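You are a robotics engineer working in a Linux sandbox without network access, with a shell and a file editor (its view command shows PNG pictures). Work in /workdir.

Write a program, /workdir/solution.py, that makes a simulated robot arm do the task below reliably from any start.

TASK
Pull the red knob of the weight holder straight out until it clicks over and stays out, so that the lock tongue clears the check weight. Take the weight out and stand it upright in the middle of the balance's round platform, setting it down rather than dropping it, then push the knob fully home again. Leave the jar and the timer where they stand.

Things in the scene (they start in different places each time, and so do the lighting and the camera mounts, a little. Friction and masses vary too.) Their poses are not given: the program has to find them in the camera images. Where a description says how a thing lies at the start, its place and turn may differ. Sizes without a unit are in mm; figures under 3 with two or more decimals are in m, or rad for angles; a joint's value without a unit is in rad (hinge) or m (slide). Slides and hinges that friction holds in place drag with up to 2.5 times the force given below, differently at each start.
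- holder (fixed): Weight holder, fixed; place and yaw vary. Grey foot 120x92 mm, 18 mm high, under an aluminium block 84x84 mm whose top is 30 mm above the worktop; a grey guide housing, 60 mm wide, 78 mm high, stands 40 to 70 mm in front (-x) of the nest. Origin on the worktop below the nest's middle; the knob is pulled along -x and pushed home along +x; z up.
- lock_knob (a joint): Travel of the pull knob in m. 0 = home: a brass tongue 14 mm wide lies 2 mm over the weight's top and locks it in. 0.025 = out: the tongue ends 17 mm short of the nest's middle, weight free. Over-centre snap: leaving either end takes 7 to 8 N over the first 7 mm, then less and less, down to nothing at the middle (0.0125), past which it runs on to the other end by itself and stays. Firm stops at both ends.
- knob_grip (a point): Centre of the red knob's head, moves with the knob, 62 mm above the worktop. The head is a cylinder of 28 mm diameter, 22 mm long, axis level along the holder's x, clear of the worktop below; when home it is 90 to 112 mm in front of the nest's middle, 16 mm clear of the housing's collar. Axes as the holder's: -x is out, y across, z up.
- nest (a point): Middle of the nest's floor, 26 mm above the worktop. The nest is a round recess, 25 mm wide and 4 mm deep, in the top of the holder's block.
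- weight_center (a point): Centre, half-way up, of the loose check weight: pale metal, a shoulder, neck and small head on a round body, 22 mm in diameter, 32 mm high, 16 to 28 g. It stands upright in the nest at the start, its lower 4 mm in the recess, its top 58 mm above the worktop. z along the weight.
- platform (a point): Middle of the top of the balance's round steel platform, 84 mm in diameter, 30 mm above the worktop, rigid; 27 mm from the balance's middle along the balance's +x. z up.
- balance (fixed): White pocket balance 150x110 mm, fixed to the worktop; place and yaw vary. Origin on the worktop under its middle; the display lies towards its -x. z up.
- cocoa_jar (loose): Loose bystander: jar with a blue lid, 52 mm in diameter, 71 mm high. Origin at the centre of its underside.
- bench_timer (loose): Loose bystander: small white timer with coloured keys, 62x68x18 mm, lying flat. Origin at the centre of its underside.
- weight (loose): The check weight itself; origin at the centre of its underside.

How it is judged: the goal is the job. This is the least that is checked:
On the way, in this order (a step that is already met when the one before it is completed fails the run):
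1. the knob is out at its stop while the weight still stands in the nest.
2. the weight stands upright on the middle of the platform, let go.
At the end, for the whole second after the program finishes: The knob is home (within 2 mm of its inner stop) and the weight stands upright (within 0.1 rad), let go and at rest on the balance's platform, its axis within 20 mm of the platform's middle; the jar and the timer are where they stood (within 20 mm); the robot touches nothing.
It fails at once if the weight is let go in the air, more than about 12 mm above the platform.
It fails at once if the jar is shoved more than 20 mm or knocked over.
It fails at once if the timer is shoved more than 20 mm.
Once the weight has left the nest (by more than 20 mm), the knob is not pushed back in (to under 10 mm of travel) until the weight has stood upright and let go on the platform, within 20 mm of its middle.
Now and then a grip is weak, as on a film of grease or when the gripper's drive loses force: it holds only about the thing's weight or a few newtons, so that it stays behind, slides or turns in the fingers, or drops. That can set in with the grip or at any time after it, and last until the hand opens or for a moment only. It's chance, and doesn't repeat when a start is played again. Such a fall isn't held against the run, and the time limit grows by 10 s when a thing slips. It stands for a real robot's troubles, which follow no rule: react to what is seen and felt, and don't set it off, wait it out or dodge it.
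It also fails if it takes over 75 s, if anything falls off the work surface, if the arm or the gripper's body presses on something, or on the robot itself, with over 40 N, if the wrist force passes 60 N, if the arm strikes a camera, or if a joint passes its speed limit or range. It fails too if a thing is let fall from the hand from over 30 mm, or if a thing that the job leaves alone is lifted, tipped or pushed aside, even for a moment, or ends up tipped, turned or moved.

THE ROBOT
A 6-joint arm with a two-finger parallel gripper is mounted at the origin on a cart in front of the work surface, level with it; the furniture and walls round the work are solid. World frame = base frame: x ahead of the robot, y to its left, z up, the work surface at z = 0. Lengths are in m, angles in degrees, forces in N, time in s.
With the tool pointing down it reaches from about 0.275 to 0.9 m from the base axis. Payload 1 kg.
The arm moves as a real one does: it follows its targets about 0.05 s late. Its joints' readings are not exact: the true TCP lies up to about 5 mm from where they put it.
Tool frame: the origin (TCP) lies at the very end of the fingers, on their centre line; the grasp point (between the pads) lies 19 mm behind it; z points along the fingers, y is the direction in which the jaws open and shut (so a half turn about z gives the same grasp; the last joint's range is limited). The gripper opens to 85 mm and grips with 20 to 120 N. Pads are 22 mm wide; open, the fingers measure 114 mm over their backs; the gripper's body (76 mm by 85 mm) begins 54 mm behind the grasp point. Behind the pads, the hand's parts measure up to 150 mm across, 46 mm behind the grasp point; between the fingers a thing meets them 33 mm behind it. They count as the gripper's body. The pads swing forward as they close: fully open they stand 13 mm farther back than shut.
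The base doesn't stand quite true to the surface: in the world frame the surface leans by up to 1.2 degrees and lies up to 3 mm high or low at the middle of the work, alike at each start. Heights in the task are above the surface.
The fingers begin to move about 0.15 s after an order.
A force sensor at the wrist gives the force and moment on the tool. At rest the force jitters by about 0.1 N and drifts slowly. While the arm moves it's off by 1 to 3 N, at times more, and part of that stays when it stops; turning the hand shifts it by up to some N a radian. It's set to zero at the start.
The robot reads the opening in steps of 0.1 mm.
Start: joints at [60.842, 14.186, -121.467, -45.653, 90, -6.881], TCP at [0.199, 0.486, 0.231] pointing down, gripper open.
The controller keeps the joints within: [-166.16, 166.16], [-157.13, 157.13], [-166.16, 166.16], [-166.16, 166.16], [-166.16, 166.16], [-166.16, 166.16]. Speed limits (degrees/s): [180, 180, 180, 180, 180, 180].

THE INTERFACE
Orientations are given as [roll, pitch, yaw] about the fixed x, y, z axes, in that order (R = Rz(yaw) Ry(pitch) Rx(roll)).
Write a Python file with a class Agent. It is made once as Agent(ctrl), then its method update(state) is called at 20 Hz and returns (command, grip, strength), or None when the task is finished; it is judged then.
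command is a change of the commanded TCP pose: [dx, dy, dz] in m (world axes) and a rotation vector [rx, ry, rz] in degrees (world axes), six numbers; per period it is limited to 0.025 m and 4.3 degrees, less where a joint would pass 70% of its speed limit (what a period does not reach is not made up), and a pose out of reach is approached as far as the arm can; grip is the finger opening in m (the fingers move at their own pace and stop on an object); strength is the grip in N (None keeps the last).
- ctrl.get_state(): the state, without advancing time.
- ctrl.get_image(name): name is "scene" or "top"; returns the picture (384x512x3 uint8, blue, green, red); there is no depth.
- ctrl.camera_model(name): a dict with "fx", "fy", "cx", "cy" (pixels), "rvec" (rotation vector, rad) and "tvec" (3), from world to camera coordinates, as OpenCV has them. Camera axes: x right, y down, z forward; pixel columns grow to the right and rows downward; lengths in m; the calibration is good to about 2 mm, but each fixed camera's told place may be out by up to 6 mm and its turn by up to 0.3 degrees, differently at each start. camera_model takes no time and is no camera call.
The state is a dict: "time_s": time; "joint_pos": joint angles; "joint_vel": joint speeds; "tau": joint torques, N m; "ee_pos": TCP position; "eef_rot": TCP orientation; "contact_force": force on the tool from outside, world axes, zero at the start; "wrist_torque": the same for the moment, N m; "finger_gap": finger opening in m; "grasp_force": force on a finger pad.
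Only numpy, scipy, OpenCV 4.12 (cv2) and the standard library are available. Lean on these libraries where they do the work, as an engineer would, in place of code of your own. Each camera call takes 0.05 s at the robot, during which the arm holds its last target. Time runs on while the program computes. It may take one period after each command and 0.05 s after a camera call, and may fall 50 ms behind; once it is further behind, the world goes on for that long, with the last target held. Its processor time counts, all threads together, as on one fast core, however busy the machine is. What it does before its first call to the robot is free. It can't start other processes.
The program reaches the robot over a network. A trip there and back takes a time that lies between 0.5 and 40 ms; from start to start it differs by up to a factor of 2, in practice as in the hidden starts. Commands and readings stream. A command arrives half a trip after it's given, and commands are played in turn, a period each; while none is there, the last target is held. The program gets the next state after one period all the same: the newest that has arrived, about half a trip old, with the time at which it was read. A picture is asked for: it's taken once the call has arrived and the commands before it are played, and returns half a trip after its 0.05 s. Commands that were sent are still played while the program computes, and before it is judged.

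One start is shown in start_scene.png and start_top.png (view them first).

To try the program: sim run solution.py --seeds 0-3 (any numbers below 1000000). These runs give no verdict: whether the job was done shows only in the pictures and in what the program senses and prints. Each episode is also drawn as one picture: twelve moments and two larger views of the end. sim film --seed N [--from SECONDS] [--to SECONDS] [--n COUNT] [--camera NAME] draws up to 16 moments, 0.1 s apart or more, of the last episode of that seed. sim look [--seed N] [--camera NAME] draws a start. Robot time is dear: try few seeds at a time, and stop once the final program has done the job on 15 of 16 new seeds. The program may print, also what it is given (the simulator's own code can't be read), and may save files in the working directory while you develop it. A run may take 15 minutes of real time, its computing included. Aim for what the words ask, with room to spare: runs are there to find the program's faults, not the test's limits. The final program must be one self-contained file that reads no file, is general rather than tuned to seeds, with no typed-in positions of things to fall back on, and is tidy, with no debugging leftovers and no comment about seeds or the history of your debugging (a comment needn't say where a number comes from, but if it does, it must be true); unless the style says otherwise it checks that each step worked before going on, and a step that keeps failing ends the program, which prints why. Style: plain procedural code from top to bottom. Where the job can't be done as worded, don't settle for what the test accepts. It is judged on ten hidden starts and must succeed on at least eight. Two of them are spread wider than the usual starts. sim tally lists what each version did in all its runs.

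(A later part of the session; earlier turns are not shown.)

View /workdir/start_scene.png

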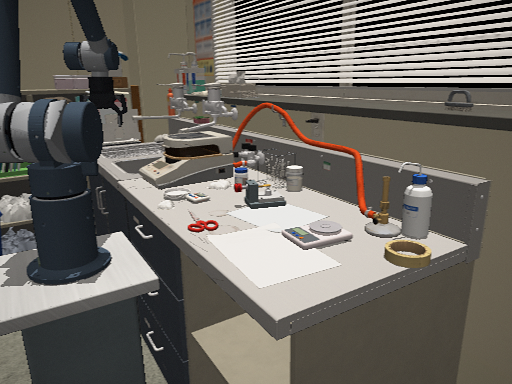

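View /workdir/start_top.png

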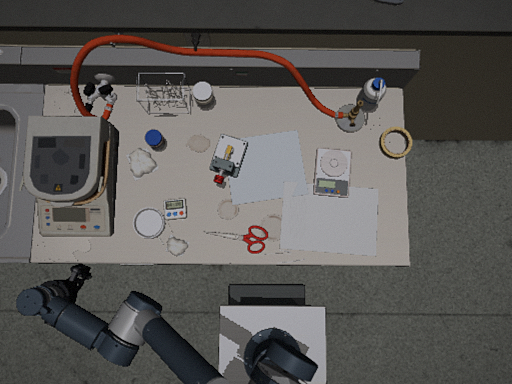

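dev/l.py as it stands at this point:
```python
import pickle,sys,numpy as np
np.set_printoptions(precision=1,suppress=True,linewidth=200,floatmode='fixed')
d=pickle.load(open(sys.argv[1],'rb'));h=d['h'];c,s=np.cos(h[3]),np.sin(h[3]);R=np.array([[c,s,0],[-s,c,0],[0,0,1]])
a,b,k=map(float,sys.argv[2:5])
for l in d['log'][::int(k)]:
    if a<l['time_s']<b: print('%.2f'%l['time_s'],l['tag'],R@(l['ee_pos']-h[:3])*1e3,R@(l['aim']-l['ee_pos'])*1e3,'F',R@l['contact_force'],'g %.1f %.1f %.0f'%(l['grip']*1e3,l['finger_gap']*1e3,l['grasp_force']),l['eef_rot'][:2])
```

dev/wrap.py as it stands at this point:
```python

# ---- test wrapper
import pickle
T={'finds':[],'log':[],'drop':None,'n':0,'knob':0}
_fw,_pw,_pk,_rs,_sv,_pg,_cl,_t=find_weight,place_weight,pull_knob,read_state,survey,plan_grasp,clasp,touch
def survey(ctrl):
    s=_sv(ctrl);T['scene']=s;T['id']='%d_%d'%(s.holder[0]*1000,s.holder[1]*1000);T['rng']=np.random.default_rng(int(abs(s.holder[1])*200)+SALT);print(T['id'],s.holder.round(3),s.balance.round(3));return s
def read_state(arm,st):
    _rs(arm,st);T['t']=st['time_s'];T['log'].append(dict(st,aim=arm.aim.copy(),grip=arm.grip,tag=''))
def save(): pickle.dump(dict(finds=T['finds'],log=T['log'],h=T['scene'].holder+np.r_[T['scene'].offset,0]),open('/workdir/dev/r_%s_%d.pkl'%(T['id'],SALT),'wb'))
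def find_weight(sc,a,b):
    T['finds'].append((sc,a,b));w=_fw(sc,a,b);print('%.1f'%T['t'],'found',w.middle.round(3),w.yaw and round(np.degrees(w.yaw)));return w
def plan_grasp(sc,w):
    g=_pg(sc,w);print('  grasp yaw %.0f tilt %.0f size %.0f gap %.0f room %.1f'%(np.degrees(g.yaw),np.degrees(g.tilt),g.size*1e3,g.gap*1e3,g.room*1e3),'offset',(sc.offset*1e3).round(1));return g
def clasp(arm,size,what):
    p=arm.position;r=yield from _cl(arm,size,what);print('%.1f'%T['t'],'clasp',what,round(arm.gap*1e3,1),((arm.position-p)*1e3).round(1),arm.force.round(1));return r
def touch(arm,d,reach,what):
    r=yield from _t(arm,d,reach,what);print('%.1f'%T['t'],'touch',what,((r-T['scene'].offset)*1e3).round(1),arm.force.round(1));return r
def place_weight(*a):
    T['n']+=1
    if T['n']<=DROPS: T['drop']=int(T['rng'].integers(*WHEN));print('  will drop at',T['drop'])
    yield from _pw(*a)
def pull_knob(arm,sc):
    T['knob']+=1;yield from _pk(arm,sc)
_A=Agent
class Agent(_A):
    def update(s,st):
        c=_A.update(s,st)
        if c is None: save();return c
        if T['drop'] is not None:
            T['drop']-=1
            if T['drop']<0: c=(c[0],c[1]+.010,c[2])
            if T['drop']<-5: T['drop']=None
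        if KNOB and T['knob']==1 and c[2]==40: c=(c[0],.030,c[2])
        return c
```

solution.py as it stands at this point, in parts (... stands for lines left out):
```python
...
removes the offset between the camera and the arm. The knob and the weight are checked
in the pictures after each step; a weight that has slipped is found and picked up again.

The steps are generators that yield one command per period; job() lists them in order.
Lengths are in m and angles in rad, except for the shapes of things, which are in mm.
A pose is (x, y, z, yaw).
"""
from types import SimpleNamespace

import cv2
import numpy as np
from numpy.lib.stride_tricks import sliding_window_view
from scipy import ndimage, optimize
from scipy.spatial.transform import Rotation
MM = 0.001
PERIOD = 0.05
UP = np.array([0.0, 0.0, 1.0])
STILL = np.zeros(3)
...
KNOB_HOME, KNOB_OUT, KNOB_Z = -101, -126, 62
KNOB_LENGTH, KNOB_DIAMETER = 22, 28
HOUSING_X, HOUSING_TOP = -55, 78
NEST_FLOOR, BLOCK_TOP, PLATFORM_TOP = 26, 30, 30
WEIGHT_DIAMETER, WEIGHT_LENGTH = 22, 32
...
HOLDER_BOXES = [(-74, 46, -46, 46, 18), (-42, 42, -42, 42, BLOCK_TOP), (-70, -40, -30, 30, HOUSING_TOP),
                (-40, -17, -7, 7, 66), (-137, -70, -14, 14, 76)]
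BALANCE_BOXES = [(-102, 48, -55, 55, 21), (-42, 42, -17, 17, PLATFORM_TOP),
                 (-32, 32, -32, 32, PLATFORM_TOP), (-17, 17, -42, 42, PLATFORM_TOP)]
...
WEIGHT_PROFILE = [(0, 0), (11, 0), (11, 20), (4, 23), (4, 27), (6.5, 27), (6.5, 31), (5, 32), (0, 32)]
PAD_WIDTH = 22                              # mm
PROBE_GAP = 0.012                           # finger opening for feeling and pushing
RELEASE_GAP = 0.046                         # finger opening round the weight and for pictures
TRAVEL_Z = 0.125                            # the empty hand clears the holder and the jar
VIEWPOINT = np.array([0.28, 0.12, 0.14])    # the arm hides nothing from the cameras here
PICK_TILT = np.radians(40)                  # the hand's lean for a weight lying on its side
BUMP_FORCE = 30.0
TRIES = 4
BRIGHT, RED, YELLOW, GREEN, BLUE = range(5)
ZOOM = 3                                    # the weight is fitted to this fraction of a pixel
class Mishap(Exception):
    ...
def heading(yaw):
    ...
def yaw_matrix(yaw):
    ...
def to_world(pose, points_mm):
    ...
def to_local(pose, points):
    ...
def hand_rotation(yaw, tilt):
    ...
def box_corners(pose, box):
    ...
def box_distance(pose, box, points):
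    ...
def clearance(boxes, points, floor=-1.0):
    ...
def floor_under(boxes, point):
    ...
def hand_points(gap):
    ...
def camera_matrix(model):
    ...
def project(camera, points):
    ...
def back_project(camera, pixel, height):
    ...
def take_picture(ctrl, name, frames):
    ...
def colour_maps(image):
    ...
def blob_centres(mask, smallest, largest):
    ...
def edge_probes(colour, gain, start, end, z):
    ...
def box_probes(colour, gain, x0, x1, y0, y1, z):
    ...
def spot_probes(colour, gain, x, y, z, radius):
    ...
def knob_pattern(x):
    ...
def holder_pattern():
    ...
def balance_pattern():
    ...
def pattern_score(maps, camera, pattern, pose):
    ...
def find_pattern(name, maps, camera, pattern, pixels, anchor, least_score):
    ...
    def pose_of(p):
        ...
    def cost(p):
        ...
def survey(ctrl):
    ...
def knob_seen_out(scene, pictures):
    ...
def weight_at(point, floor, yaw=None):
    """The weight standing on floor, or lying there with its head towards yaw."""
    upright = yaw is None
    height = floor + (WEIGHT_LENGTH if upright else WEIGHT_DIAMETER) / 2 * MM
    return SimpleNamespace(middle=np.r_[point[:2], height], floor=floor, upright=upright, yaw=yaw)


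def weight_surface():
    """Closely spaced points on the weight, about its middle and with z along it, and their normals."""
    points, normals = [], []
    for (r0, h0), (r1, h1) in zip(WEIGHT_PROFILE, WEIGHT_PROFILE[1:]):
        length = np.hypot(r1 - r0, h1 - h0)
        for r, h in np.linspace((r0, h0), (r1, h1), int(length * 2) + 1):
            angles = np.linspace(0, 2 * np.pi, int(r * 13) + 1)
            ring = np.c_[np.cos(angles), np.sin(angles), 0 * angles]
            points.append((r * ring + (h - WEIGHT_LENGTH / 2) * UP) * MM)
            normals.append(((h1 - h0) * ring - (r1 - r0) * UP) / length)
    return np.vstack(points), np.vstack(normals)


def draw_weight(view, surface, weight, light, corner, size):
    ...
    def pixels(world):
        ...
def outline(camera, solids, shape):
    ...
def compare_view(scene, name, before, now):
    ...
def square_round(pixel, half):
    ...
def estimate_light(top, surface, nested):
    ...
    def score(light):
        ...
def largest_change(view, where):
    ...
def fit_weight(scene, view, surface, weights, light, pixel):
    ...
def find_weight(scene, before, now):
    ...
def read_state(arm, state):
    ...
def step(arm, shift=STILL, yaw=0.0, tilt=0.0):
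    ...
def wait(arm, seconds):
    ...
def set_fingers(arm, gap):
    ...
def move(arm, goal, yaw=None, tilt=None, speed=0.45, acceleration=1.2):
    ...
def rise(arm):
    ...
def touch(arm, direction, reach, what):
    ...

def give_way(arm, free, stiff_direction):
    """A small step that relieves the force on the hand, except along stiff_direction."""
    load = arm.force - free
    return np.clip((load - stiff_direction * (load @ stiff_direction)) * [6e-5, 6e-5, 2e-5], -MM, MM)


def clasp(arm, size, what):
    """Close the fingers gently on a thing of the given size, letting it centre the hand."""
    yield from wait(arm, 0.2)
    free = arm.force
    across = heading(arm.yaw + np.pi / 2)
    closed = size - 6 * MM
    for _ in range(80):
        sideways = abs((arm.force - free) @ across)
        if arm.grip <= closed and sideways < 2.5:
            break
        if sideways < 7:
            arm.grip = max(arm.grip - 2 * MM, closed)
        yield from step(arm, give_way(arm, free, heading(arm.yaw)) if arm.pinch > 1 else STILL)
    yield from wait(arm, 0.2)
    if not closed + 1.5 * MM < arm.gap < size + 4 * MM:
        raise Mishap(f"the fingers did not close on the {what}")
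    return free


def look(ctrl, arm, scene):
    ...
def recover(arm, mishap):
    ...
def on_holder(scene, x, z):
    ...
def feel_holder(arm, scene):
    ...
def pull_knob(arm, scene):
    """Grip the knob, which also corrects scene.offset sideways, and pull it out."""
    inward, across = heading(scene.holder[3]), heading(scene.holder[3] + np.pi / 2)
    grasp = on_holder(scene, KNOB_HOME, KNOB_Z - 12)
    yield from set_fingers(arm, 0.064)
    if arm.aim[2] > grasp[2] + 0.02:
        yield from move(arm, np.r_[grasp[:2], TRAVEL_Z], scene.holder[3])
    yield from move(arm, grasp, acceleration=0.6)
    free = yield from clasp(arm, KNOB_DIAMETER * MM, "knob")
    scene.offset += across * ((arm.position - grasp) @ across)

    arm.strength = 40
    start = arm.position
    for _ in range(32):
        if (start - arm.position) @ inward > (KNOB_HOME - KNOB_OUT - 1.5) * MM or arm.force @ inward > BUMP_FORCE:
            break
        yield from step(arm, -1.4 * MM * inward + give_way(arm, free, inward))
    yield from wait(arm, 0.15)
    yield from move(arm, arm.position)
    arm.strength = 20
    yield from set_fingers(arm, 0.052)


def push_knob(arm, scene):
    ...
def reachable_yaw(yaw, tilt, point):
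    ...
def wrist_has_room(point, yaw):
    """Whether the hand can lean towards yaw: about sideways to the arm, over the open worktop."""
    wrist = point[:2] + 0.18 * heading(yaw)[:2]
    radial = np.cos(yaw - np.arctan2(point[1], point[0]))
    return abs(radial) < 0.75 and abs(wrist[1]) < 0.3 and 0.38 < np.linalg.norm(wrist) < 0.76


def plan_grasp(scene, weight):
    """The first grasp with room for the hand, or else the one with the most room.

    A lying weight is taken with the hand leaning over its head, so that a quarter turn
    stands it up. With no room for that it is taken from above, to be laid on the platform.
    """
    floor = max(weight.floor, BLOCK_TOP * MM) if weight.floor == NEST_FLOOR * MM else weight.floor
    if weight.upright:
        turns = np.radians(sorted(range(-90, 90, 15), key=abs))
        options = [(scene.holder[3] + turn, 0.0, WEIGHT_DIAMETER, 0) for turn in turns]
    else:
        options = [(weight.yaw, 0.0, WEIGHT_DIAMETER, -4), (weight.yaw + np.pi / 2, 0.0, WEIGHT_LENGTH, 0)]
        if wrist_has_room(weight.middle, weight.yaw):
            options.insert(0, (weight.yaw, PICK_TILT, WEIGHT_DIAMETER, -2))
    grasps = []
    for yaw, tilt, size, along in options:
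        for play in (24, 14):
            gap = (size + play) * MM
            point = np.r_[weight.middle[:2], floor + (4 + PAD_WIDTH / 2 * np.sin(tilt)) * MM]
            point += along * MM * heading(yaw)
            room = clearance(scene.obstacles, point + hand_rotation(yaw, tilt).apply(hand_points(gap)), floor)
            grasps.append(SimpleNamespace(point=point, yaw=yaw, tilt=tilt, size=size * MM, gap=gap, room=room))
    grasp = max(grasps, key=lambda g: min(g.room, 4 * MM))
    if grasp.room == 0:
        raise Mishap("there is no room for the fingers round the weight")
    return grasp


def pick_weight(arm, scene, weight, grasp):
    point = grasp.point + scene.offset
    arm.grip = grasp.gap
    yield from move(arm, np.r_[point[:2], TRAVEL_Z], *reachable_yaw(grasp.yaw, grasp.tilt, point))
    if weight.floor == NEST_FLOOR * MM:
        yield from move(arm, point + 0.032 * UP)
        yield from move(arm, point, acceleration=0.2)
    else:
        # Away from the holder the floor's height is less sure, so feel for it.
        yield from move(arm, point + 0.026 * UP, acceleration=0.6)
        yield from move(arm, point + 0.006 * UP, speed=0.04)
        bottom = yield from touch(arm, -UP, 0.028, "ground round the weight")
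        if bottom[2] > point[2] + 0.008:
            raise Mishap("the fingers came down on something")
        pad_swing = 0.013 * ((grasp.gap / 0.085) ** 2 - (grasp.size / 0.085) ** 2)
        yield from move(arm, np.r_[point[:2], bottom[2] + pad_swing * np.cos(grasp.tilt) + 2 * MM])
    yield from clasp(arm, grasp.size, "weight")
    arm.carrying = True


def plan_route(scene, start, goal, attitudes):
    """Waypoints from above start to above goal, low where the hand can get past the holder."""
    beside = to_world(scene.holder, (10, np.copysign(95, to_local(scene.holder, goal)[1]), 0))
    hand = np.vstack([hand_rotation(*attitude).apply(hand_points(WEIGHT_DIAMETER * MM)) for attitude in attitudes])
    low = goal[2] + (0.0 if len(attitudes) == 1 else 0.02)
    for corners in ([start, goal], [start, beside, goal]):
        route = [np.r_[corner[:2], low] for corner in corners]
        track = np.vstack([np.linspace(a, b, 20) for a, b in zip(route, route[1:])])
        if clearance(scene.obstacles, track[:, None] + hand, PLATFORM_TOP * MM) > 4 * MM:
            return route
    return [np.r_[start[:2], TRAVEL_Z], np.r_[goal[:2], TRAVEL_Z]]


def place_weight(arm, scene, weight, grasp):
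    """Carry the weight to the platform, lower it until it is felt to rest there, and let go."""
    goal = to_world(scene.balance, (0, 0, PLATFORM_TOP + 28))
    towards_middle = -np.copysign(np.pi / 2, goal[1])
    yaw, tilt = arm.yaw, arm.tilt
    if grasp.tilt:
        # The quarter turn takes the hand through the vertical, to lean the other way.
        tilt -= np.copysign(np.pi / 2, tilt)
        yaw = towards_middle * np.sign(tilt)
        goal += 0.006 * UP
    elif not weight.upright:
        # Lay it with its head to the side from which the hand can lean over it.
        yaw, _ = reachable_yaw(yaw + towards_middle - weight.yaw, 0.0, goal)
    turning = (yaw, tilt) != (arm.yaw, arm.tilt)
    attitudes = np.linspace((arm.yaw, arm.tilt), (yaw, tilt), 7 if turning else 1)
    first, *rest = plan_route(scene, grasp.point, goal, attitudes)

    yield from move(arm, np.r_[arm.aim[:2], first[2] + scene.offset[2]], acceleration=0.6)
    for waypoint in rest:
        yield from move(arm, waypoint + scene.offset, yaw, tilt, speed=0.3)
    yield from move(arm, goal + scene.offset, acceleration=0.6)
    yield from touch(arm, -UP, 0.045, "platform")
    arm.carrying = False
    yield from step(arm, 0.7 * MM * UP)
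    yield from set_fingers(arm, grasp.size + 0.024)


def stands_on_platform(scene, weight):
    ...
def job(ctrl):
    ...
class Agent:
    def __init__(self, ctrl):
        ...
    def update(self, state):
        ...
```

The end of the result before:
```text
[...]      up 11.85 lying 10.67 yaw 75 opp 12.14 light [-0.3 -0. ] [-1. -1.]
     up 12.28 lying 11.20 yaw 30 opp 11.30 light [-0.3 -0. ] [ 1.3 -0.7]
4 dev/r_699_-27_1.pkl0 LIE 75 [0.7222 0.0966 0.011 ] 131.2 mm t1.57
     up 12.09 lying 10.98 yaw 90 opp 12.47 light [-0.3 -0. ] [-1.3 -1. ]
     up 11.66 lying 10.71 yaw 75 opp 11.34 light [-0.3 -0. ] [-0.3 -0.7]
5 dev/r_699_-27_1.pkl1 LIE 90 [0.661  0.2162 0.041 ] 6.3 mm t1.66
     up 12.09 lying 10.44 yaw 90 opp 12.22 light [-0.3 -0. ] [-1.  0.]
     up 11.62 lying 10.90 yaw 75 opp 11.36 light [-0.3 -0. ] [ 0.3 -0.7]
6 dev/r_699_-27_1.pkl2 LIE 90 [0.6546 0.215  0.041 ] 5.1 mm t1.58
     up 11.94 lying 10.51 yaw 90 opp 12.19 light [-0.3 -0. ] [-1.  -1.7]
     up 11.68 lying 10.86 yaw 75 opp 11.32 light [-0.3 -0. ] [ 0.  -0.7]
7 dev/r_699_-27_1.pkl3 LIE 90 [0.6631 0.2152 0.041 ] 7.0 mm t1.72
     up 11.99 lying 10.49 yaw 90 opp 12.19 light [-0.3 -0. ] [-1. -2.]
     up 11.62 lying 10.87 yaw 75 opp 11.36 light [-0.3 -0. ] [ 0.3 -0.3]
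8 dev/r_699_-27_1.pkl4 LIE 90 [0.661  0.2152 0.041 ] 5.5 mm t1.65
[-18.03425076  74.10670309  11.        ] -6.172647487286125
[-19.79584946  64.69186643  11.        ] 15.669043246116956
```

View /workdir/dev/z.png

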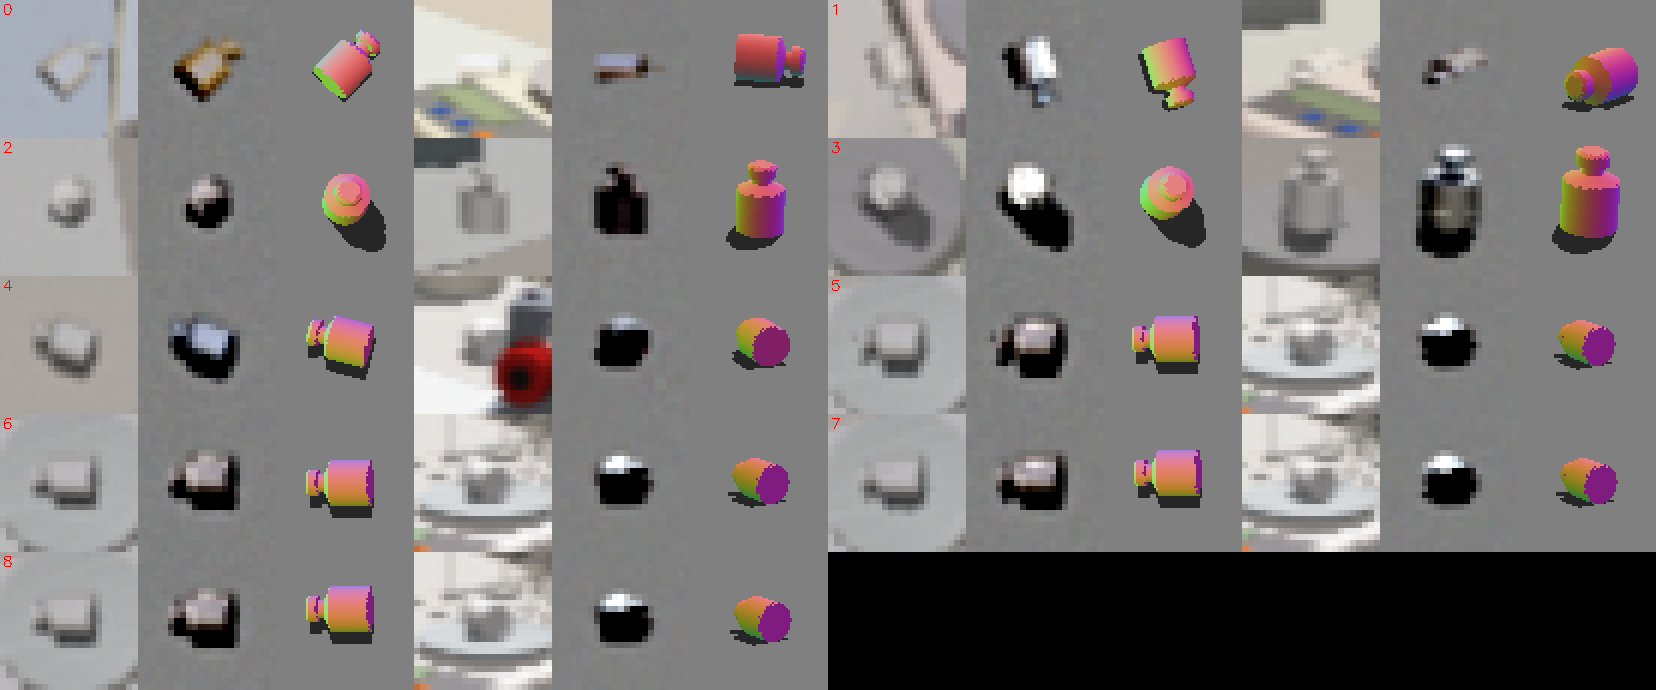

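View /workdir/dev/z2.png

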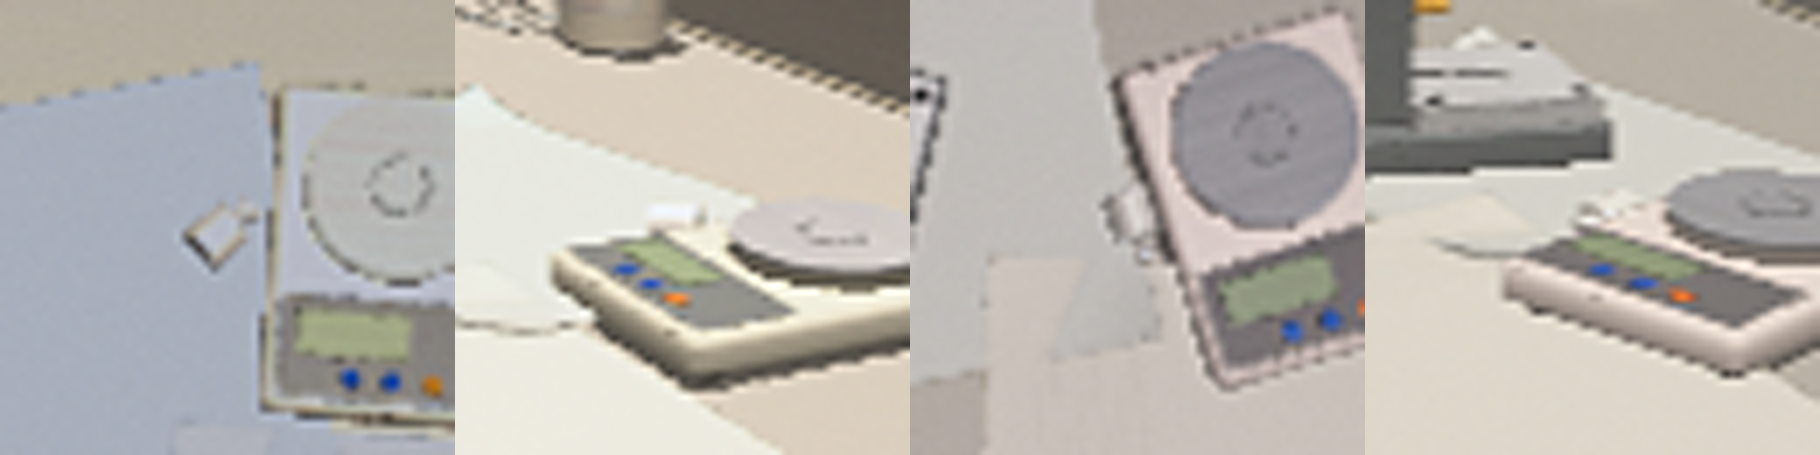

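```bash
cd /workdir; python3 - <<'E'
s=open('solution.py').read()
a=s.index("def plan_grasp(scene, weight):");b=s.index("def plan_route(")
s=s[:a]+'''def plan_grasp(scene, weight):
    """The first grasp with room for the hand, or else the one with the most room.

    A lying weight is taken with the hand leaning over its head, so that a quarter turn
    stands it up. With no room for that it is taken from above, to be laid on the platform.
    """
    floor = BLOCK_TOP * MM if in_nest(weight) else weight.floor
    # The options are (yaw, tilt, middle of the grip, width to be gripped).
    if weight.upright:
        options = [(scene.holder[3] + turn, 0.0, weight.middle, WEIGHT_DIAMETER * MM)
                   for turn in np.radians(sorted(range(-90, 90, 15), key=abs))]
    else:
        options = []
        if wrist_has_room(weight.middle, weight.yaw):
            options.append((weight.yaw, PICK_TILT, weight.middle - 2 * MM * heading(weight.yaw), WEIGHT_DIAMETER * MM))
        contour = to_world(np.r_[weight.middle, weight.yaw],
                           [(h - WEIGHT_LENGTH / 2, side * r, 0) for r, h in WEIGHT_PROFILE for side in (1, -1)])
        for yaw in weight.yaw + np.radians([0, 15, -15, 90, 30, -30, 75, -75, 60, -60, 45, -45]):
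            across = contour @ heading(yaw + np.pi / 2)
            contacts = contour[(across < across.min() + MM) | (across > across.max() - MM)]
            middle = np.array([np.mean(contacts @ heading(yaw)), (across.min() + across.max()) / 2, 0])
            options.append((yaw, 0.0, middle @ yaw_matrix(yaw), np.ptp(across)))

    grasps = []
    for yaw, tilt, middle, width in options:
        for play, shift in product((0.024, 0.014), (0.0,) if tilt else (0.0, 0.005, -0.005)):
            point = np.r_[middle[:2], floor + (4 + PAD_WIDTH / 2 * np.sin(tilt)) * MM] + shift * heading(yaw)
            room = clearance(scene.obstacles, point + hand_rotation(yaw, tilt).apply(hand_points(width + play)), floor)
            grasps.append(SimpleNamespace(point=point, yaw=yaw, tilt=tilt, gap=width + play, room=room))
            if room > 4 * MM:
                return grasps[-1]
    grasp = max(grasps, key=lambda g: g.room)
    if grasp.room == 0:
        raise Mishap("there is no room for the fingers round the weight")
    return grasp


def pick_weight(arm, scene, weight, grasp):
    point = grasp.point + scene.offset
    arm.grip = grasp.gap
    yield from move(arm, np.r_[point[:2], TRAVEL_Z], *reachable_yaw(grasp.yaw, grasp.tilt, point))
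    if in_nest(weight):
        yield from move(arm, point + 0.032 * UP)
        yield from move(arm, point, acceleration=0.2)
    else:
        # Away from the nest the floor's height is less sure, so feel for it.
        yield from move(arm, point + 0.03 * UP, acceleration=0.6)
        yield from move(arm, point + 0.006 * UP, speed=0.05)
        bottom = yield from touch(arm, -UP, 0.028, "ground round the weight")
        if bottom[2] > point[2] + 0.006:
            raise Mishap("the fingers came down on something")
        pad_swing = 0.013 * (grasp.gap ** 2 - (WEIGHT_DIAMETER * MM) ** 2) / 0.085 ** 2
        yield from move(arm, np.r_[point[:2], bottom[2] + pad_swing * np.cos(grasp.tilt) + 1.5 * MM])
    yield from clasp(arm, WEIGHT_DIAMETER * MM, (WEIGHT_LENGTH + 4) * MM, "weight")
    arm.carrying = True


'''+s[b:]
s=s.replace('''        yaw, _ = reachable_yaw(yaw + towards_middle - weight.yaw, 0.0, goal)
''','''        azimuth = np.arctan2(goal[1], goal[0])
        turn = (yaw + towards_middle - weight.yaw - azimuth + np.pi) % (2 * np.pi) - np.pi
        yaw = azimuth + np.clip(turn, -2.6, 2.6)
''')
s=s.replace("set_fingers(arm, grasp.size + 0.024)","set_fingers(arm, arm.gap + 0.024)")
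s=s.replace('''def clasp(arm, size, what):
    """Close the fingers gently on a thing of the given size, letting it centre the hand."""''','''def clasp(arm, narrowest, widest, what):
    """Close the fingers gently on a thing, letting it centre the hand. Returns the force before contact."""''')
s=s.replace("closed = size - 6 * MM","closed = narrowest - 6 * MM").replace("arm.gap < size + 4 * MM","arm.gap < widest")
s=s.replace('clasp(arm, KNOB_DIAMETER * MM, "knob")','clasp(arm, KNOB_DIAMETER * MM, (KNOB_DIAMETER + 3) * MM, "knob")')
s=s.replace("from types import","from itertools import product\nfrom types import")
s=s.replace('''def weight_surface():''','''def in_nest(weight):
    return weight.floor == NEST_FLOOR * MM


def weight_surface():''')
s=s.replace('''scene.offset[2]], acceleration=0.6)
    for waypoint''','''scene.offset[2]], acceleration=0.6)
    yield from wait(arm, 0.15)
    for waypoint''').replace("PLATFORM_TOP + 28))","PLATFORM_TOP + 29))")
open('solution.py','w').write(s)
s=open('dev/wrap.py').read()
s=s.replace("def clasp(arm,size,what)","def clasp(arm,size,w,what)").replace("_cl(arm,size,what)","_cl(arm,size,w,what)").replace("size %.0f ","").replace("g.size*1e3,","")
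s=s.replace("c[1]+.010","max(c[1],T['log'][-1]['finger_gap']+.004) if T['drop']==-1 else .027")
open('dev/wrap.py','w').write(s)
E
cat > dev/mk.sh <<'E'
(cat solution.py; echo "$2"; cat dev/wrap.py) > dev/$1.py
E
python3 - <<'E'
import pickle,glob,sys;sys.path.insert(0,'.');import solution as S,numpy as np
for f in sorted(glob.glob('dev/r_*')):
    sc,a,b=pickle.load(open(f,'rb'))['finds'][0];w=S.find_weight(sc,a,b);print(f,w.yaw,S.plan_grasp(sc,w))
E
sh dev/mk.sh w1 "SALT=1;DROPS=1;WHEN=(11,31);KNOB=0"; sim run dev/w1.py --seeds 8-10
```

```text
dev/r_554_194_1.pkl 5.497787143782138 namespace(point=array([ 0.61602106, -0.05854246,  0.004     ]), yaw=np.float64(4.4505895925855405), tilt=0.0, gap=np.float64(0.05971281292110207), room=np.float64(0.0041518483591584145))
dev/r_574_40_1.pkl 3.4033920413889427 namespace(point=array([ 0.53669267, -0.0922148 ,  0.004     ]), yaw=np.float64(4.974188368183839), tilt=0.0, gap=np.float64(0.04600000000000014), room=np.float64(0.003244384340392024))
dev/r_582_57_1.pkl None namespace(point=array([ 0.56017462, -0.07100575,  0.004     ]), yaw=np.float64(-0.2503047637450337), tilt=0.0, gap=0.046, room=np.float64(0.03269250062449177))
dev/r_699_-27_1.pkl 1.3089969389957472 namespace(point=array([0.72066198, 0.09082698, 0.004     ]), yaw=np.float64(1.3089969389957472), tilt=0.0, gap=np.float64(0.04600000000000002), room=np.float64(0.04691576094987575))
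seed 8: ran (46.73 s, 0.71 s of it while the program computed)
  peaks (forces smoothed over 0.04 s; joint_speed as a share of its limit): {'wrist_N': 15.79, 'joint_speed': 0.54}
  printed:
    554_194 [0.554 0.195 0.    0.252] [ 0.627 -0.137  0.    -0.108]
    4.6 touch holder [502.1 182.3  75.9] [-8.2 -1.1 11.9]
    7.8 touch knob [432.8 163.3  52.1] [-7.8 -0.7  7. ]
    10.4 clasp knob 27.3 [ 0.3  0.7 -0.8] [-1.9  1.6  1.9]
      grasp yaw 14 tilt 0 gap 46 room 17.1 offset [-2.7 -0.1 -2.1]
    17.8 clasp weight 20.0 [1.1 0.3 0.4] [-0.6  1.5  0.4]
      will drop at 30
    Setback: the weight slipped out of the fingers.
    22.7 found [ 0.619 -0.047  0.011] 255
    The weight lies at [ 0.619 -0.047  0.011].
      grasp yaw 255 tilt 40 gap 46 room 5.8 offset [-2.7 -0.1 -2.1]
    28.4 touch ground round the weight [620.1 -45.1  -0.7] [-8.7 -2.1 10.5]
    29.7 clasp weight 19.9 [-0.7  0.1  3.2] [ 0.2 -0.1 -0.9]
    35.4 touch platform [ 628.1 -137.3   41.6] [-0.2  1.4  6.7]
    38.7 found [ 0.627 -0.135  0.046] None
    43.0 touch knob's stop [435.3 164.2  52.3] [-9.7 -1.9  9.6]
    Done: the weight stands 1 mm from the platform's middle and the knob is home.
seed 9: ran (69.01 s, 0.98 s of it while the program computed)
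  peaks (forces smoothed over 0.04 s; joint_speed as a share of its limit): {'wrist_N': 20.08, 'joint_speed': 0.44}
  printed:
    699_-27 [ 0.699 -0.028  0.     0.57 ] [0.658 0.211 0.    0.334]
    5.9 touch holder [654.2 -56.2  72.3] [-11.4   0.8  13.4]
    8.6 touch knob [587.5 -99.6  52.8] [-11.5  -1.7   9. ]
    11.6 clasp knob 27.3 [-0.6  3.6 -1.1] [ 2.9 -1.8 -1.2]
      grasp yaw 33 tilt 0 gap 46 room 17.1 offset [-10.   -2.8  -5.7]
    19.9 clasp weight 20.0 [ 0.7 -0.1  0.2] [-0.3 -0.8 -0.1]
      will drop at 19
    Setback: the weight slipped out of the fingers.
    24.2 found [0.726 0.084 0.011] 75
    The weight lies at [0.726 0.084 0.011].
      grasp yaw 75 tilt 0 gap 46 room 39.2 offset [-10.   -2.8  -5.7]
    29.5 touch ground round the weight [ 7.246e+02  7.840e+01 -6.000e-01] [-11.9  -0.8  14.8]
    30.8 clasp weight 20.4 [-0.6  0.   4.2] [-0.3 -0.1  0.3]
    37.9 touch platform [659.6 211.5  36.7] [-2.3 -0.6  5.6]
    41.9 found [0.66  0.208 0.041] 270
    The weight lies at [0.66  0.208 0.041].
      grasp yaw 270 tilt 40 gap 46 room 110.6 offset [-10.   -2.8  -5.7]
    47.0 touch ground round the weight [660.3 210.1  36.5] [-12.2  -7.9  13.4]
    48.4 clasp weight 20.0 [-0.6 -0.4  3.4] [-0.1 -0.1 -0.1]
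    55.8 touch platform [659.  211.8  46.5] [-2.5 -0.4  5.2]
    59.9 found [0.659 0.209 0.046] None
    64.8 touch knob's stop [595.8 -94.2  52.6] [-10.9  -2.3   9.2]
    Done: the weight stands 2 mm from the platform's middle and the knob is home.
seed 10: ran (67.16 s, 1.23 s of it while the program computed)
  peaks (forces smoothed over 0.04 s; joint_speed as a share of its limit): {'wrist_N': 17.53, 'joint_speed': 0.39}
  printed:
    574_40 [ 0.575  0.04   0.    -0.276] [ 0.575 -0.154  0.     0.273]
    5.2 touch holder [522.8  56.5  74.1] [-9.  -0.1 13.8]
    8.4 touch knob [455.1  74.4  52.3] [-7.4  1.4  7.2]
    11.5 clasp knob 27.3 [ 0.2 -5.  -0.9] [-3.1 -0.4  5.2]
      grasp yaw -16 tilt 0 gap 46 room 17.1 offset [-2.5 -3.6 -3.9]
    19.0 clasp weight 20.0 [ 1.1 -0.   0.3] [0.1 0.2 0.4]
      will drop at 19
    Setback: the weight slipped out of the fingers.
    23.4 found [ 0.543 -0.095  0.011] 195
    The weight lies at [ 0.543 -0.095  0.011].
      grasp yaw 285 tilt 0 gap 46 room 3.6 offset [-2.5 -3.6 -3.9]
    28.8 touch ground round the weight [542.3 -90.4  -4.9] [-7.8  2.8 15. ]
    30.1 clasp weight 30.6 [-0.7  0.4  3.7] [ 0.7 -0.2  0.4]
    36.1 touch platform [ 575.8 -154.5   29.3] [ 0.2 -0.6  4.2]
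    40.6 found [ 0.569 -0.155  0.041] 105
    The weight lies at [ 0.569 -0.155  0.041].
      grasp yaw 105 tilt 40 gap 46 room 79.3 offset [-2.5 -3.6 -3.9]
    46.3 touch ground round the weight [ 570.2 -157.3   30. ] [-4.7  6.   9. ]
    47.6 clasp weight 19.8 [-0.7  0.5  3.2] [ 0.9 -0.2  0.3]
    55.1 touch platform [ 575.6 -154.8   43. ] [-1.1 -0.3  6.3]
    59.0 found [ 0.575 -0.152  0.046] None
    63.4 touch knob's stop [456.5  74.1  52.3] [-8.4  1.4  8. ]
    Done: the weight stands 2 mm from the platform's middle and the knob is home.
seed 8 drawn, picture: /workdir/pics/film_19_8.png
seed 9 drawn, picture: /workdir/pics/film_19_9.png
seed 10 drawn, picture: /workdir/pics/film_19_10.png
3 run
```

```bash
cd /workdir; sim film --seed 10 --from 44 --to 58 --n 12; sim tally
```

View /workdir/pics/film_19_9.png

```text
picture: /workdir/pics/part_0_10.png
version 1, dev/probe.py: 8 runs, on seeds 0-7; peak wrist force 0 N, highest fall 0 mm, largest shift of a thing to be left alone 0 mm
version 2, dev/n1.py: 2 runs, on seeds 0-1; peak wrist force 23 N, highest fall 0 mm, largest shift of a thing to be left alone 0 mm
version 3, dev/n2.py: 2 runs, on seeds 5-6; peak wrist force 19 N, highest fall 33 mm, largest shift of a thing to be left alone 0 mm
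version 4, dev/w1.py: 4 runs, on seeds 8-11; peak wrist force 21 N, highest fall 37 mm, largest shift of a thing to be left alone 0 mm
version 5, dev/w1.py: 3 runs, on seeds 8-10; peak wrist force 20 N, highest fall 33 mm, largest shift of a thing to be left alone 0 mm
The program as it stands hasn't run.
```

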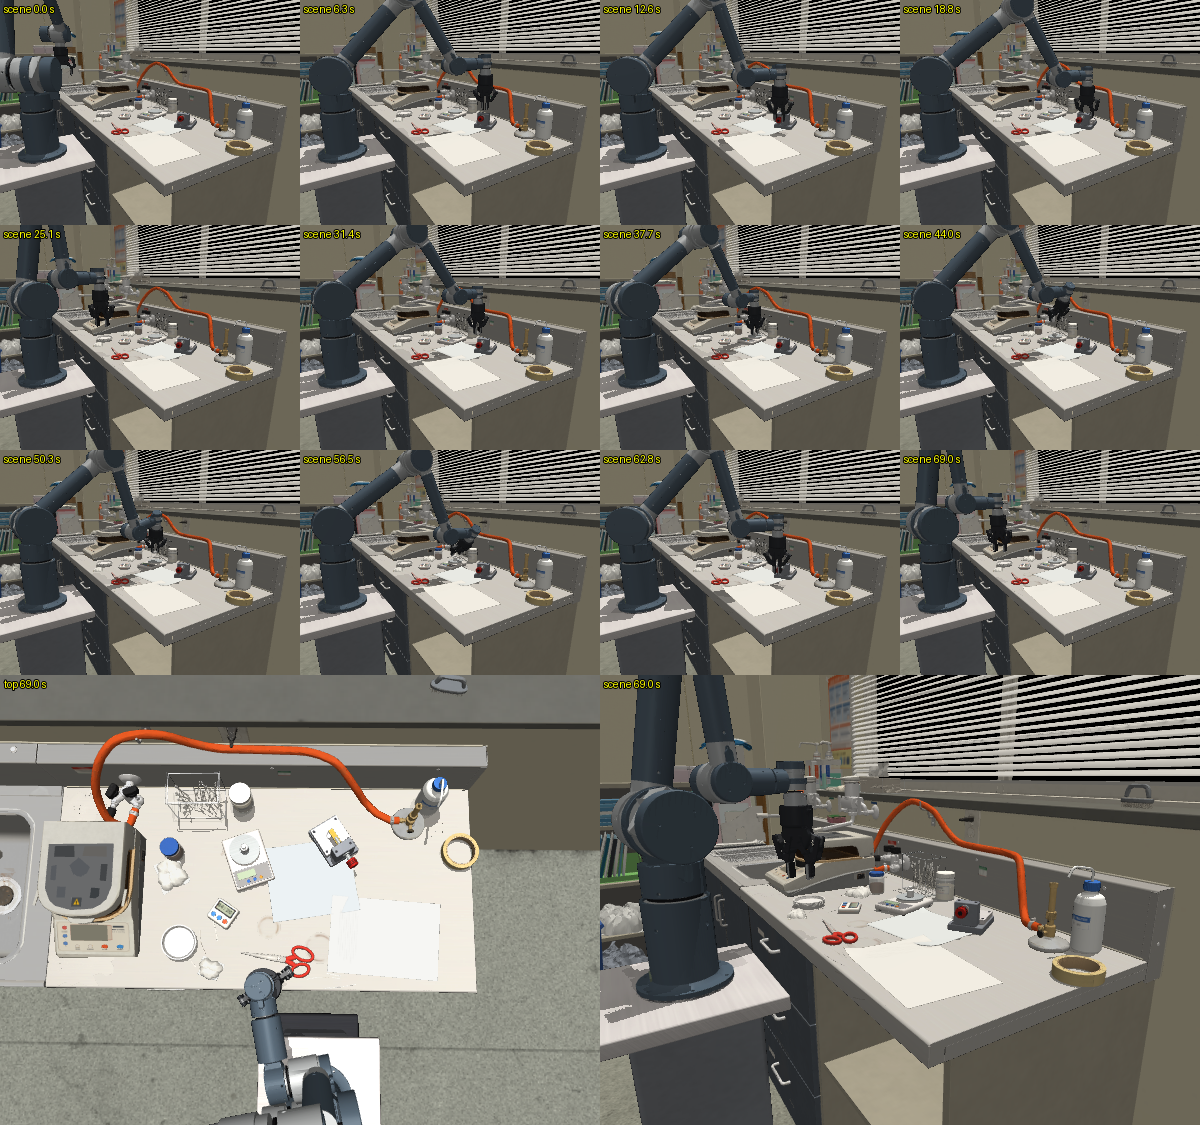

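View /workdir/pics/part_0_10.png

```bash
cd /workdir; python3 dev/l.py dev/r_574_40_1.pkl 10.2 13.6 2; python3 dev/l.py dev/r_574_40_1.pkl 16.5 20.5 2;  python3 dev/l.py dev/r_574_40_1.pkl 61 64.5 3
```

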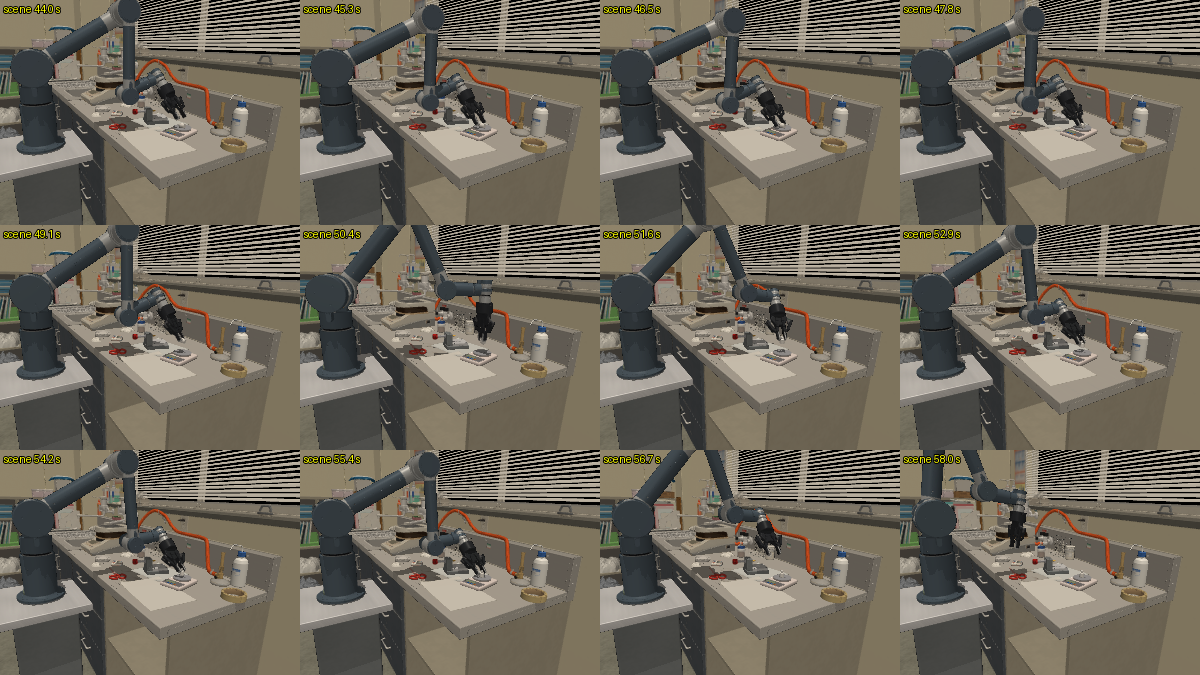

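```text
10.23  [-100.7    4.2   50.9] [-0.3 -0.1 -0.9] F [-0.1  0.3  0.2] g 50.0 56.5 0 [180.0  -0.0]
10.33  [-101.0    4.2   50.6] [-0.0 -0.0 -0.6] F [-0.0  0.3 -0.1] g 46.0 52.5 0 [180.0   0.0]
10.43  [-100.9    4.2   50.6] [-0.1 -0.0 -0.6] F [0.1 0.3 0.0] g 42.0 48.5 0 [180.0   0.0]
10.53  [-100.9    4.2   50.6] [-0.1 -0.0 -0.6] F [-0.1  0.5 -0.1] g 38.0 44.5 0 [180.0   0.0]
10.63  [-100.9    4.2   50.6] [-0.1 -0.1 -0.6] F [-0.0  0.4 -0.0] g 34.0 40.5 0 [180.0   0.0]
10.73  [-100.9    4.2   50.6] [-0.1 -0.1 -0.6] F [-0.1  0.5  0.0] g 30.0 36.4 0 [180.0   0.0]
10.83  [-100.7    2.4   50.5] [-0.3  1.6 -0.5] F [-1.8 -5.2  3.2] g 26.0 32.5 2 [179.6  -0.1]
10.93  [-100.4    0.5   50.4] [-0.6  2.7 -0.2] F [-3.8 -8.9  6.1] g 24.0 28.5 4 [179.4  -0.1]
11.03  [-100.3    0.1   50.5] [-0.7  2.0 -0.0] F [-5.6 -7.4  9.3] g 24.0 27.3 22 [179.5  -0.1]
11.13  [-100.4    0.0   50.5] [-0.6  1.2  0.3] F [-5.2 -4.4  8.9] g 22.0 27.3 22 [179.6  -0.0]
11.23  [-100.4    0.0   50.5] [-0.6  0.7  0.6] F [-4.4 -2.6  8.4] g 22.0 27.3 22 [179.7   0.0]
11.33  [-100.4   -0.0   50.6] [-0.6  0.6  0.8] F [-3.0 -1.4  5.7] g 22.0 27.3 21 [179.8   0.0]
11.43  [-100.4   -0.0   50.6] [-0.6  0.6  0.8] F [-2.8 -1.2  5.1] g 22.0 27.3 21 [179.8   0.0]
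11.53  [-100.4   -0.0   50.7] [-2.0  0.5  0.7] F [-1.9 -0.5  4.2] g 22.0 26.7 46 [179.8   0.0]
11.63  [-100.5   -0.1   50.8] [-4.7  0.5  0.7] F [ 9.3  2.8 -4.5] g 22.0 26.7 45 [179.9  -0.0]
11.73  [-103.1   -0.1   50.9] [-4.9  0.8  0.5] F [10.1  4.4 -6.2] g 22.0 26.7 45 [180.0   0.0]
11.83  [-105.4   -0.1   50.9] [-5.4  1.4  0.2] F [ 9.9  4.4 -6.6] g 22.0 26.7 45 [-180.0   -0.0]
11.93  [-108.1   -0.1   50.9] [-5.5  1.8 -0.1] F [ 9.0  2.8 -5.3] g 22.0 26.7 45 [179.9  -0.1]
12.03  [-111.2   -0.0   50.9] [-5.2  2.0 -0.3] F [ 6.2  1.6 -1.4] g 22.0 26.7 45 [179.9  -0.1]
12.13  [-114.8    0.0   50.8] [-4.4  2.1 -0.2] F [ 1.4 -0.3  4.6] g 22.0 26.7 46 [179.9  -0.0]
12.23  [-119.1    0.0   50.7] [-2.9  1.9  0.1] F [-3.2 -3.0 11.5] g 22.0 26.7 46 [179.8   0.0]
12.33  [-122.6    0.0   50.7] [-2.2  1.5  0.6] F [-3.7 -1.9 10.3] g 22.0 26.7 46 [179.8   0.1]
12.43  [-125.6   -0.0   50.9] [-0.6  1.4  0.6] F [ 3.7  0.4 -0.1] g 22.0 26.7 45 [179.9   0.2]
12.53  [-125.5   -0.0   50.8] [-0.7  1.4  0.6] F [ 3.4  0.5 -0.1] g 22.0 26.7 45 [179.9   0.2]
12.63  [-125.5    0.0   50.9] [-0.0 -0.0 -0.0] F [ 4.5  0.4 -2.9] g 22.0 26.7 45 [179.8   0.1]
12.73  [-125.5    0.0   50.9] [-0.0 -0.0 -0.1] F [ 6.0  0.6 -5.8] g 52.0 26.7 45 [179.9   0.1]
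12.83  [-125.9    0.6   50.9] [ 0.3 -0.7 -0.0] F [ 2.3 -1.6 -1.1] g 52.0 29.0 0 [-179.9    0.2]
12.93  [-126.8    1.2   50.9] [ 1.3 -1.2 -0.0] F [ 1.1 -0.1  0.1] g 52.0 43.7 0 [-179.8    0.2]
13.03  [-126.6    1.4   51.2] [ 1.1 -1.4  1.0] F [0.2 0.9 0.2] g 52.0 51.9 0 [-179.8    0.2]
13.13  [-126.6    1.0   53.8] [ 1.1 -1.0  8.5] F [-0.1  1.2 -1.6] g 52.0 52.0 0 [-179.9    0.1]
13.23  [-126.5    0.9   66.1] [ 1.0 -0.9 13.7] F [ 0.7  1.0 -1.0] g 52.0 52.0 0 [-179.9    0.1]
13.33  [-126.3    0.9   85.6] [ 0.8 -0.9 14.4] F [ 1.1  0.3 -0.5] g 52.0 52.0 0 [-179.9    0.0]
13.43  [-128.0    0.4  105.6] [ 2.4 -0.4 11.9] F [-0.2 -0.1  0.2] g 52.0 52.0 0 [-179.9    0.1]
13.53  [-127.2    0.7  122.7] [ 1.7 -0.7  4.9] F [0.6 0.6 1.1] g 52.0 52.0 0 [-179.8   -0.2]
16.57  [  0.2   1.3 121.7] [ -0.2  -1.3 -11.2] F [0.8 0.8 1.1] g 46.0 46.0 0 [180.0  -0.0]
16.67  [  0.8   1.2 107.2] [ -0.8  -1.2 -14.2] F [0.4 0.2 1.5] g 46.0 46.0 0 [-180.0   -0.1]
16.77  [-0.3  0.8 87.8] [  0.3  -0.8 -11.0] F [-0.4  0.4  0.3] g 46.0 46.0 0 [179.9   0.2]
16.87  [-1.0  0.5 71.8] [ 1.0 -0.5 -4.5] F [ 0.3  0.9 -0.7] g 46.0 46.0 0 [179.9   0.3]
16.97  [-1.5  0.3 64.0] [ 1.5 -0.3  1.7] F [ 0.3 -0.0 -1.4] g 46.0 46.0 0 [179.9   0.4]
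17.07  [ 0.6  0.6 65.8] [-0.6 -0.6 -1.9] F [0.3 1.1 0.6] g 46.0 46.0 0 [180.0  -0.0]
17.17  [ 0.9  0.6 64.7] [-0.9 -0.6 -4.4] F [-0.3  0.4  0.6] g 46.0 46.0 0 [-180.0   -0.1]
17.27  [ 0.8  0.4 60.6] [-0.8 -0.4 -5.1] F [-0.1  0.7  0.5] g 46.0 46.0 0 [-180.0   -0.1]
17.37  [ 0.3  0.2 54.9] [-0.3 -0.2 -4.9] F [0.0 0.4 0.5] g 46.0 46.0 0 [180.0  -0.0]
17.47  [-0.3 -0.0 48.8] [ 0.3  0.0 -4.2] F [0.8 0.2 0.1] g 46.0 46.0 0 [180.0   0.1]
17.57  [-1.0 -0.2 42.9] [ 1.0  0.2 -3.2] F [ 0.8  1.0 -0.6] g 46.0 46.0 0 [180.0   0.1]
17.67  [-1.6 -0.4 38.0] [ 1.6  0.4 -1.9] F [-0.1  0.1 -0.4] g 46.0 46.0 0 [179.9   0.2]
17.77  [-1.2 -0.3 35.1] [ 1.2  0.3 -0.8] F [ 0.2  0.3 -0.4] g 46.0 46.0 0 [179.9   0.2]
17.87  [-0.6 -0.2 34.1] [ 0.6  0.2 -0.1] F [ 0.3  0.6 -0.5] g 46.0 46.0 0 [180.0   0.1]
17.97  [-0.1 -0.0 34.5] [ 0.1  0.0 -0.5] F [0.4 0.2 0.3] g 46.0 46.0 0 [180.0   0.0]
18.07  [-0.1 -0.0 34.4] [ 0.1  0.0 -0.4] F [ 0.2  0.2 -0.1] g 44.0 46.0 0 [180.0   0.0]
18.17  [-0.1 -0.0 34.4] [ 0.1  0.0 -0.4] F [ 0.2  0.1 -0.2] g 40.0 46.0 0 [180.0   0.0]
18.27  [-0.1 -0.0 34.5] [ 0.1  0.0 -0.5] F [ 0.3  0.3 -0.1] g 36.0 42.4 0 [180.0   0.0]
18.37  [ 0.1  0.0 34.6] [-0.1 -0.0 -0.6] F [0.3 0.3 0.0] g 32.0 38.5 0 [180.0  -0.0]
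18.47  [ 0.1  0.0 34.5] [-0.1 -0.0 -0.5] F [ 0.1  0.3 -0.1] g 28.0 34.4 0 [180.0  -0.0]
18.57  [ 0.1  0.1 34.6] [-0.1 -0.1 -0.6] F [ 0.2  0.2 -0.2] g 24.0 30.5 0 [180.0  -0.0]
18.67  [ 0.1  0.0 34.6] [-0.1 -0.0 -0.6] F [ 0.1  0.2 -0.2] g 20.0 26.4 0 [180.0  -0.0]
18.77  [ 0.1  0.0 34.6] [-0.1 -0.0 -0.6] F [ 0.1  0.2 -0.2] g 16.0 22.5 0 [180.0  -0.0]
18.87  [ 0.3  0.1 34.7] [-0.3 -0.1 -0.7] F [0.4 0.4 0.1] g 16.0 20.0 21 [180.0  -0.0]
18.97  [ 0.3  0.1 34.7] [-0.3 -0.1 -0.7] F [0.1 0.2 0.4] g 16.0 20.0 21 [180.0  -0.0]
19.07  [ 0.3  0.1 34.7] [-0.3 -0.1  1.7] F [0.2 0.2 0.4] g 16.0 20.0 21 [180.0  -0.0]
19.17  [-0.1  0.0 36.8] [ 0.1 -0.0  5.9] F [-0.9  0.4 -1.8] g 16.0 20.0 21 [180.0   0.1]
19.27  [ 1.6  0.4 45.4] [-1.6 -0.4  4.9] F [0.7 0.7 0.3] g 16.0 20.0 21 [-180.0   -0.2]
19.37  [ 2.1  0.6 54.3] [-2.1 -0.6  2.3] F [ 0.4  0.7 -0.5] g 16.0 20.0 21 [-179.9   -0.3]
19.47  [ 1.7  0.5 60.0] [-1.7 -0.5 -1.0] F [0.5 0.2 0.8] g 16.0 20.0 21 [-179.9   -0.3]
19.57  [ 1.1  0.4 60.9] [-1.1 -0.4 -1.9] F [ 0.6  0.1 -0.1] g 16.0 20.0 21 [-180.0   -0.2]
19.67  [ 0.3  0.2 60.3] [-0.1 -1.2 -1.3] F [ 0.1  0.4 -0.6] g 16.0 20.0 21 [-180.0   -0.1]
19.77  [ 0.8 -1.6 60.2] [ 1.8 -7.6 -1.2] F [-0.2  1.8 -0.3] g 16.0 20.0 21 [-179.9   -0.0]
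19.87  [  3.3 -12.1  59.7] [  3.7 -12.8  -0.7] F [0.9 1.7 0.6] g 16.0 20.0 21 [-180.0    0.1]
19.97  [  8.0 -30.3  59.2] [  5.2 -16.5  -0.2] F [0.1 0.1 0.2] g 16.0 20.0 21 [180.0   0.2]
20.07  [ 14.4 -53.7  59.3] [  6.1 -19.0  -0.3] F [-0.2  1.3 -1.1] g 16.0 20.0 21 [-180.0    0.2]
20.17  [ 20.8 -80.7  59.4] [  7.5 -19.7  -0.4] F [-0.6  0.8 -1.8] g 16.0 26.1 0 [-180.0    0.1]
20.27  [  29.4 -108.8   60.6] [  6.6 -18.8  -1.6] F [ 0.8  1.6 -0.5] g 16.0 26.9 0 [-180.0   -0.0]
20.37  [  36.8 -135.6   60.5] [  6.0 -16.1  -1.5] F [ 1.7 -0.0 -1.1] g 16.0 27.1 0 [180.0   0.0]
20.47  [  43.2 -158.8   60.5] [  4.9 -11.8  -1.5] F [ 0.7 -1.8  0.1] g 16.0 17.5 0 [180.0  -0.0]
61.07  [-157.4    0.7   77.6] [-0.6 -0.7 -9.4] F [ 0.1 -0.4  0.3] g 12.0 12.1 0 [180.0   0.1]
61.22  [-158.1    0.4   59.2] [ 0.1 -0.4 -4.4] F [0.4 0.7 0.0] g 12.0 12.1 0 [179.9   0.2]
61.37  [-158.8    0.2   51.0] [ 0.9 -0.2  1.0] F [ 0.5  0.4 -0.5] g 12.0 12.1 0 [179.9   0.3]
61.52  [-158.3   -0.1   51.3] [2.2 0.1 0.7] F [-0.1 -0.0 -0.6] g 12.0 12.1 0 [179.9   0.2]
61.67  [-154.7    0.1   52.3] [ 2.1 -0.1 -0.3] F [ 0.0 -0.0 -0.4] g 12.0 12.1 0 [-180.0   -0.0]
61.82  [-150.2    0.1   52.5] [ 2.5 -0.1 -0.5] F [ 0.5  0.4 -0.4] g 12.0 12.1 0 [-180.0   -0.0]
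61.97  [-147.3    0.3   52.1] [ 5.3 -0.3 -0.1] F [-9.0 -1.4  8.5] g 12.0 12.1 5 [-179.9    0.3]
62.12  [-141.8    0.2   52.1] [ 5.4 -0.2 -0.1] F [-9.9 -0.9  8.5] g 12.0 12.1 5 [-179.9    0.3]
62.27  [-134.9    0.2   52.2] [ 3.5 -0.2 -0.2] F [-2.1  0.5  0.9] g 12.0 12.1 1 [-180.0    0.1]
62.42  [-128.9    0.2   52.7] [ 1.0 -0.2 -0.7] F [-0.2  0.3 -0.4] g 12.0 12.1 0 [-180.0   -0.0]
62.57  [-126.5    0.1   52.7] [ 0.3 -0.1 -0.7] F [0.2 0.5 0.2] g 12.0 12.1 0 [-180.0   -0.0]
62.72  [-125.9    0.1   52.7] [-0.1 -0.1 -0.7] F [0.2 0.5 0.1] g 12.0 12.1 0 [-180.0   -0.0]
62.87  [-125.9    0.1   52.7] [-0.1 -0.1 -0.7] F [0.4 0.3 0.1] g 12.0 12.1 0 [-180.0    0.0]
63.02  [-125.1    0.1   52.5] [ 1.2 -0.1 -0.5] F [ 0.2  0.2 -0.2] g 12.0 12.1 0 [180.0   0.0]
63.17  [-123.1    0.2   52.5] [ 1.3 -0.2 -0.5] F [-1.5  0.2  1.2] g 12.0 12.1 1 [-180.0    0.1]
63.32  [-123.0    0.3   52.3] [ 1.9 -0.3 -0.3] F [-8.5 -1.0  8.0] g 12.0 12.1 4 [-180.0    0.2]
63.47  [-123.1    0.3   52.3] [-2.0 -0.3 -0.3] F [-8.3 -0.9  7.7] g 12.0 12.1 4 [-180.0    0.2]
63.62  [-128.6   -0.7   53.3] [-7.4  0.7 -1.3] F [0.4 0.6 0.5] g 12.0 12.1 0 [-179.9   -0.1]
63.77  [-136.6   -0.7   53.0] [-0.4  0.7  4.2] F [-0.1  0.7 -1.1] g 12.0 12.1 0 [180.0   0.1]
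63.92  [-136.2   -0.4   67.4] [-0.8  0.4 13.1] F [ 0.2  0.9 -1.4] g 12.0 12.1 0 [-180.0   -0.0]
64.07  [-137.2   -0.6   96.7] [ 0.2  0.6 13.0] F [ 0.4 -0.1  0.3] g 12.0 12.1 0 [-180.0   -0.1]
64.22  [-137.1   -0.4  123.3] [0.1 0.4 4.3] F [0.6 1.0 0.7] g 12.0 12.1 0 [-179.9   -0.3]
64.37  [-137.2   -0.3  131.4] [-5.4  0.3 -2.0] F [0.2 0.2 0.2] g 46.0 12.1 0 [-179.9   -0.3]
```

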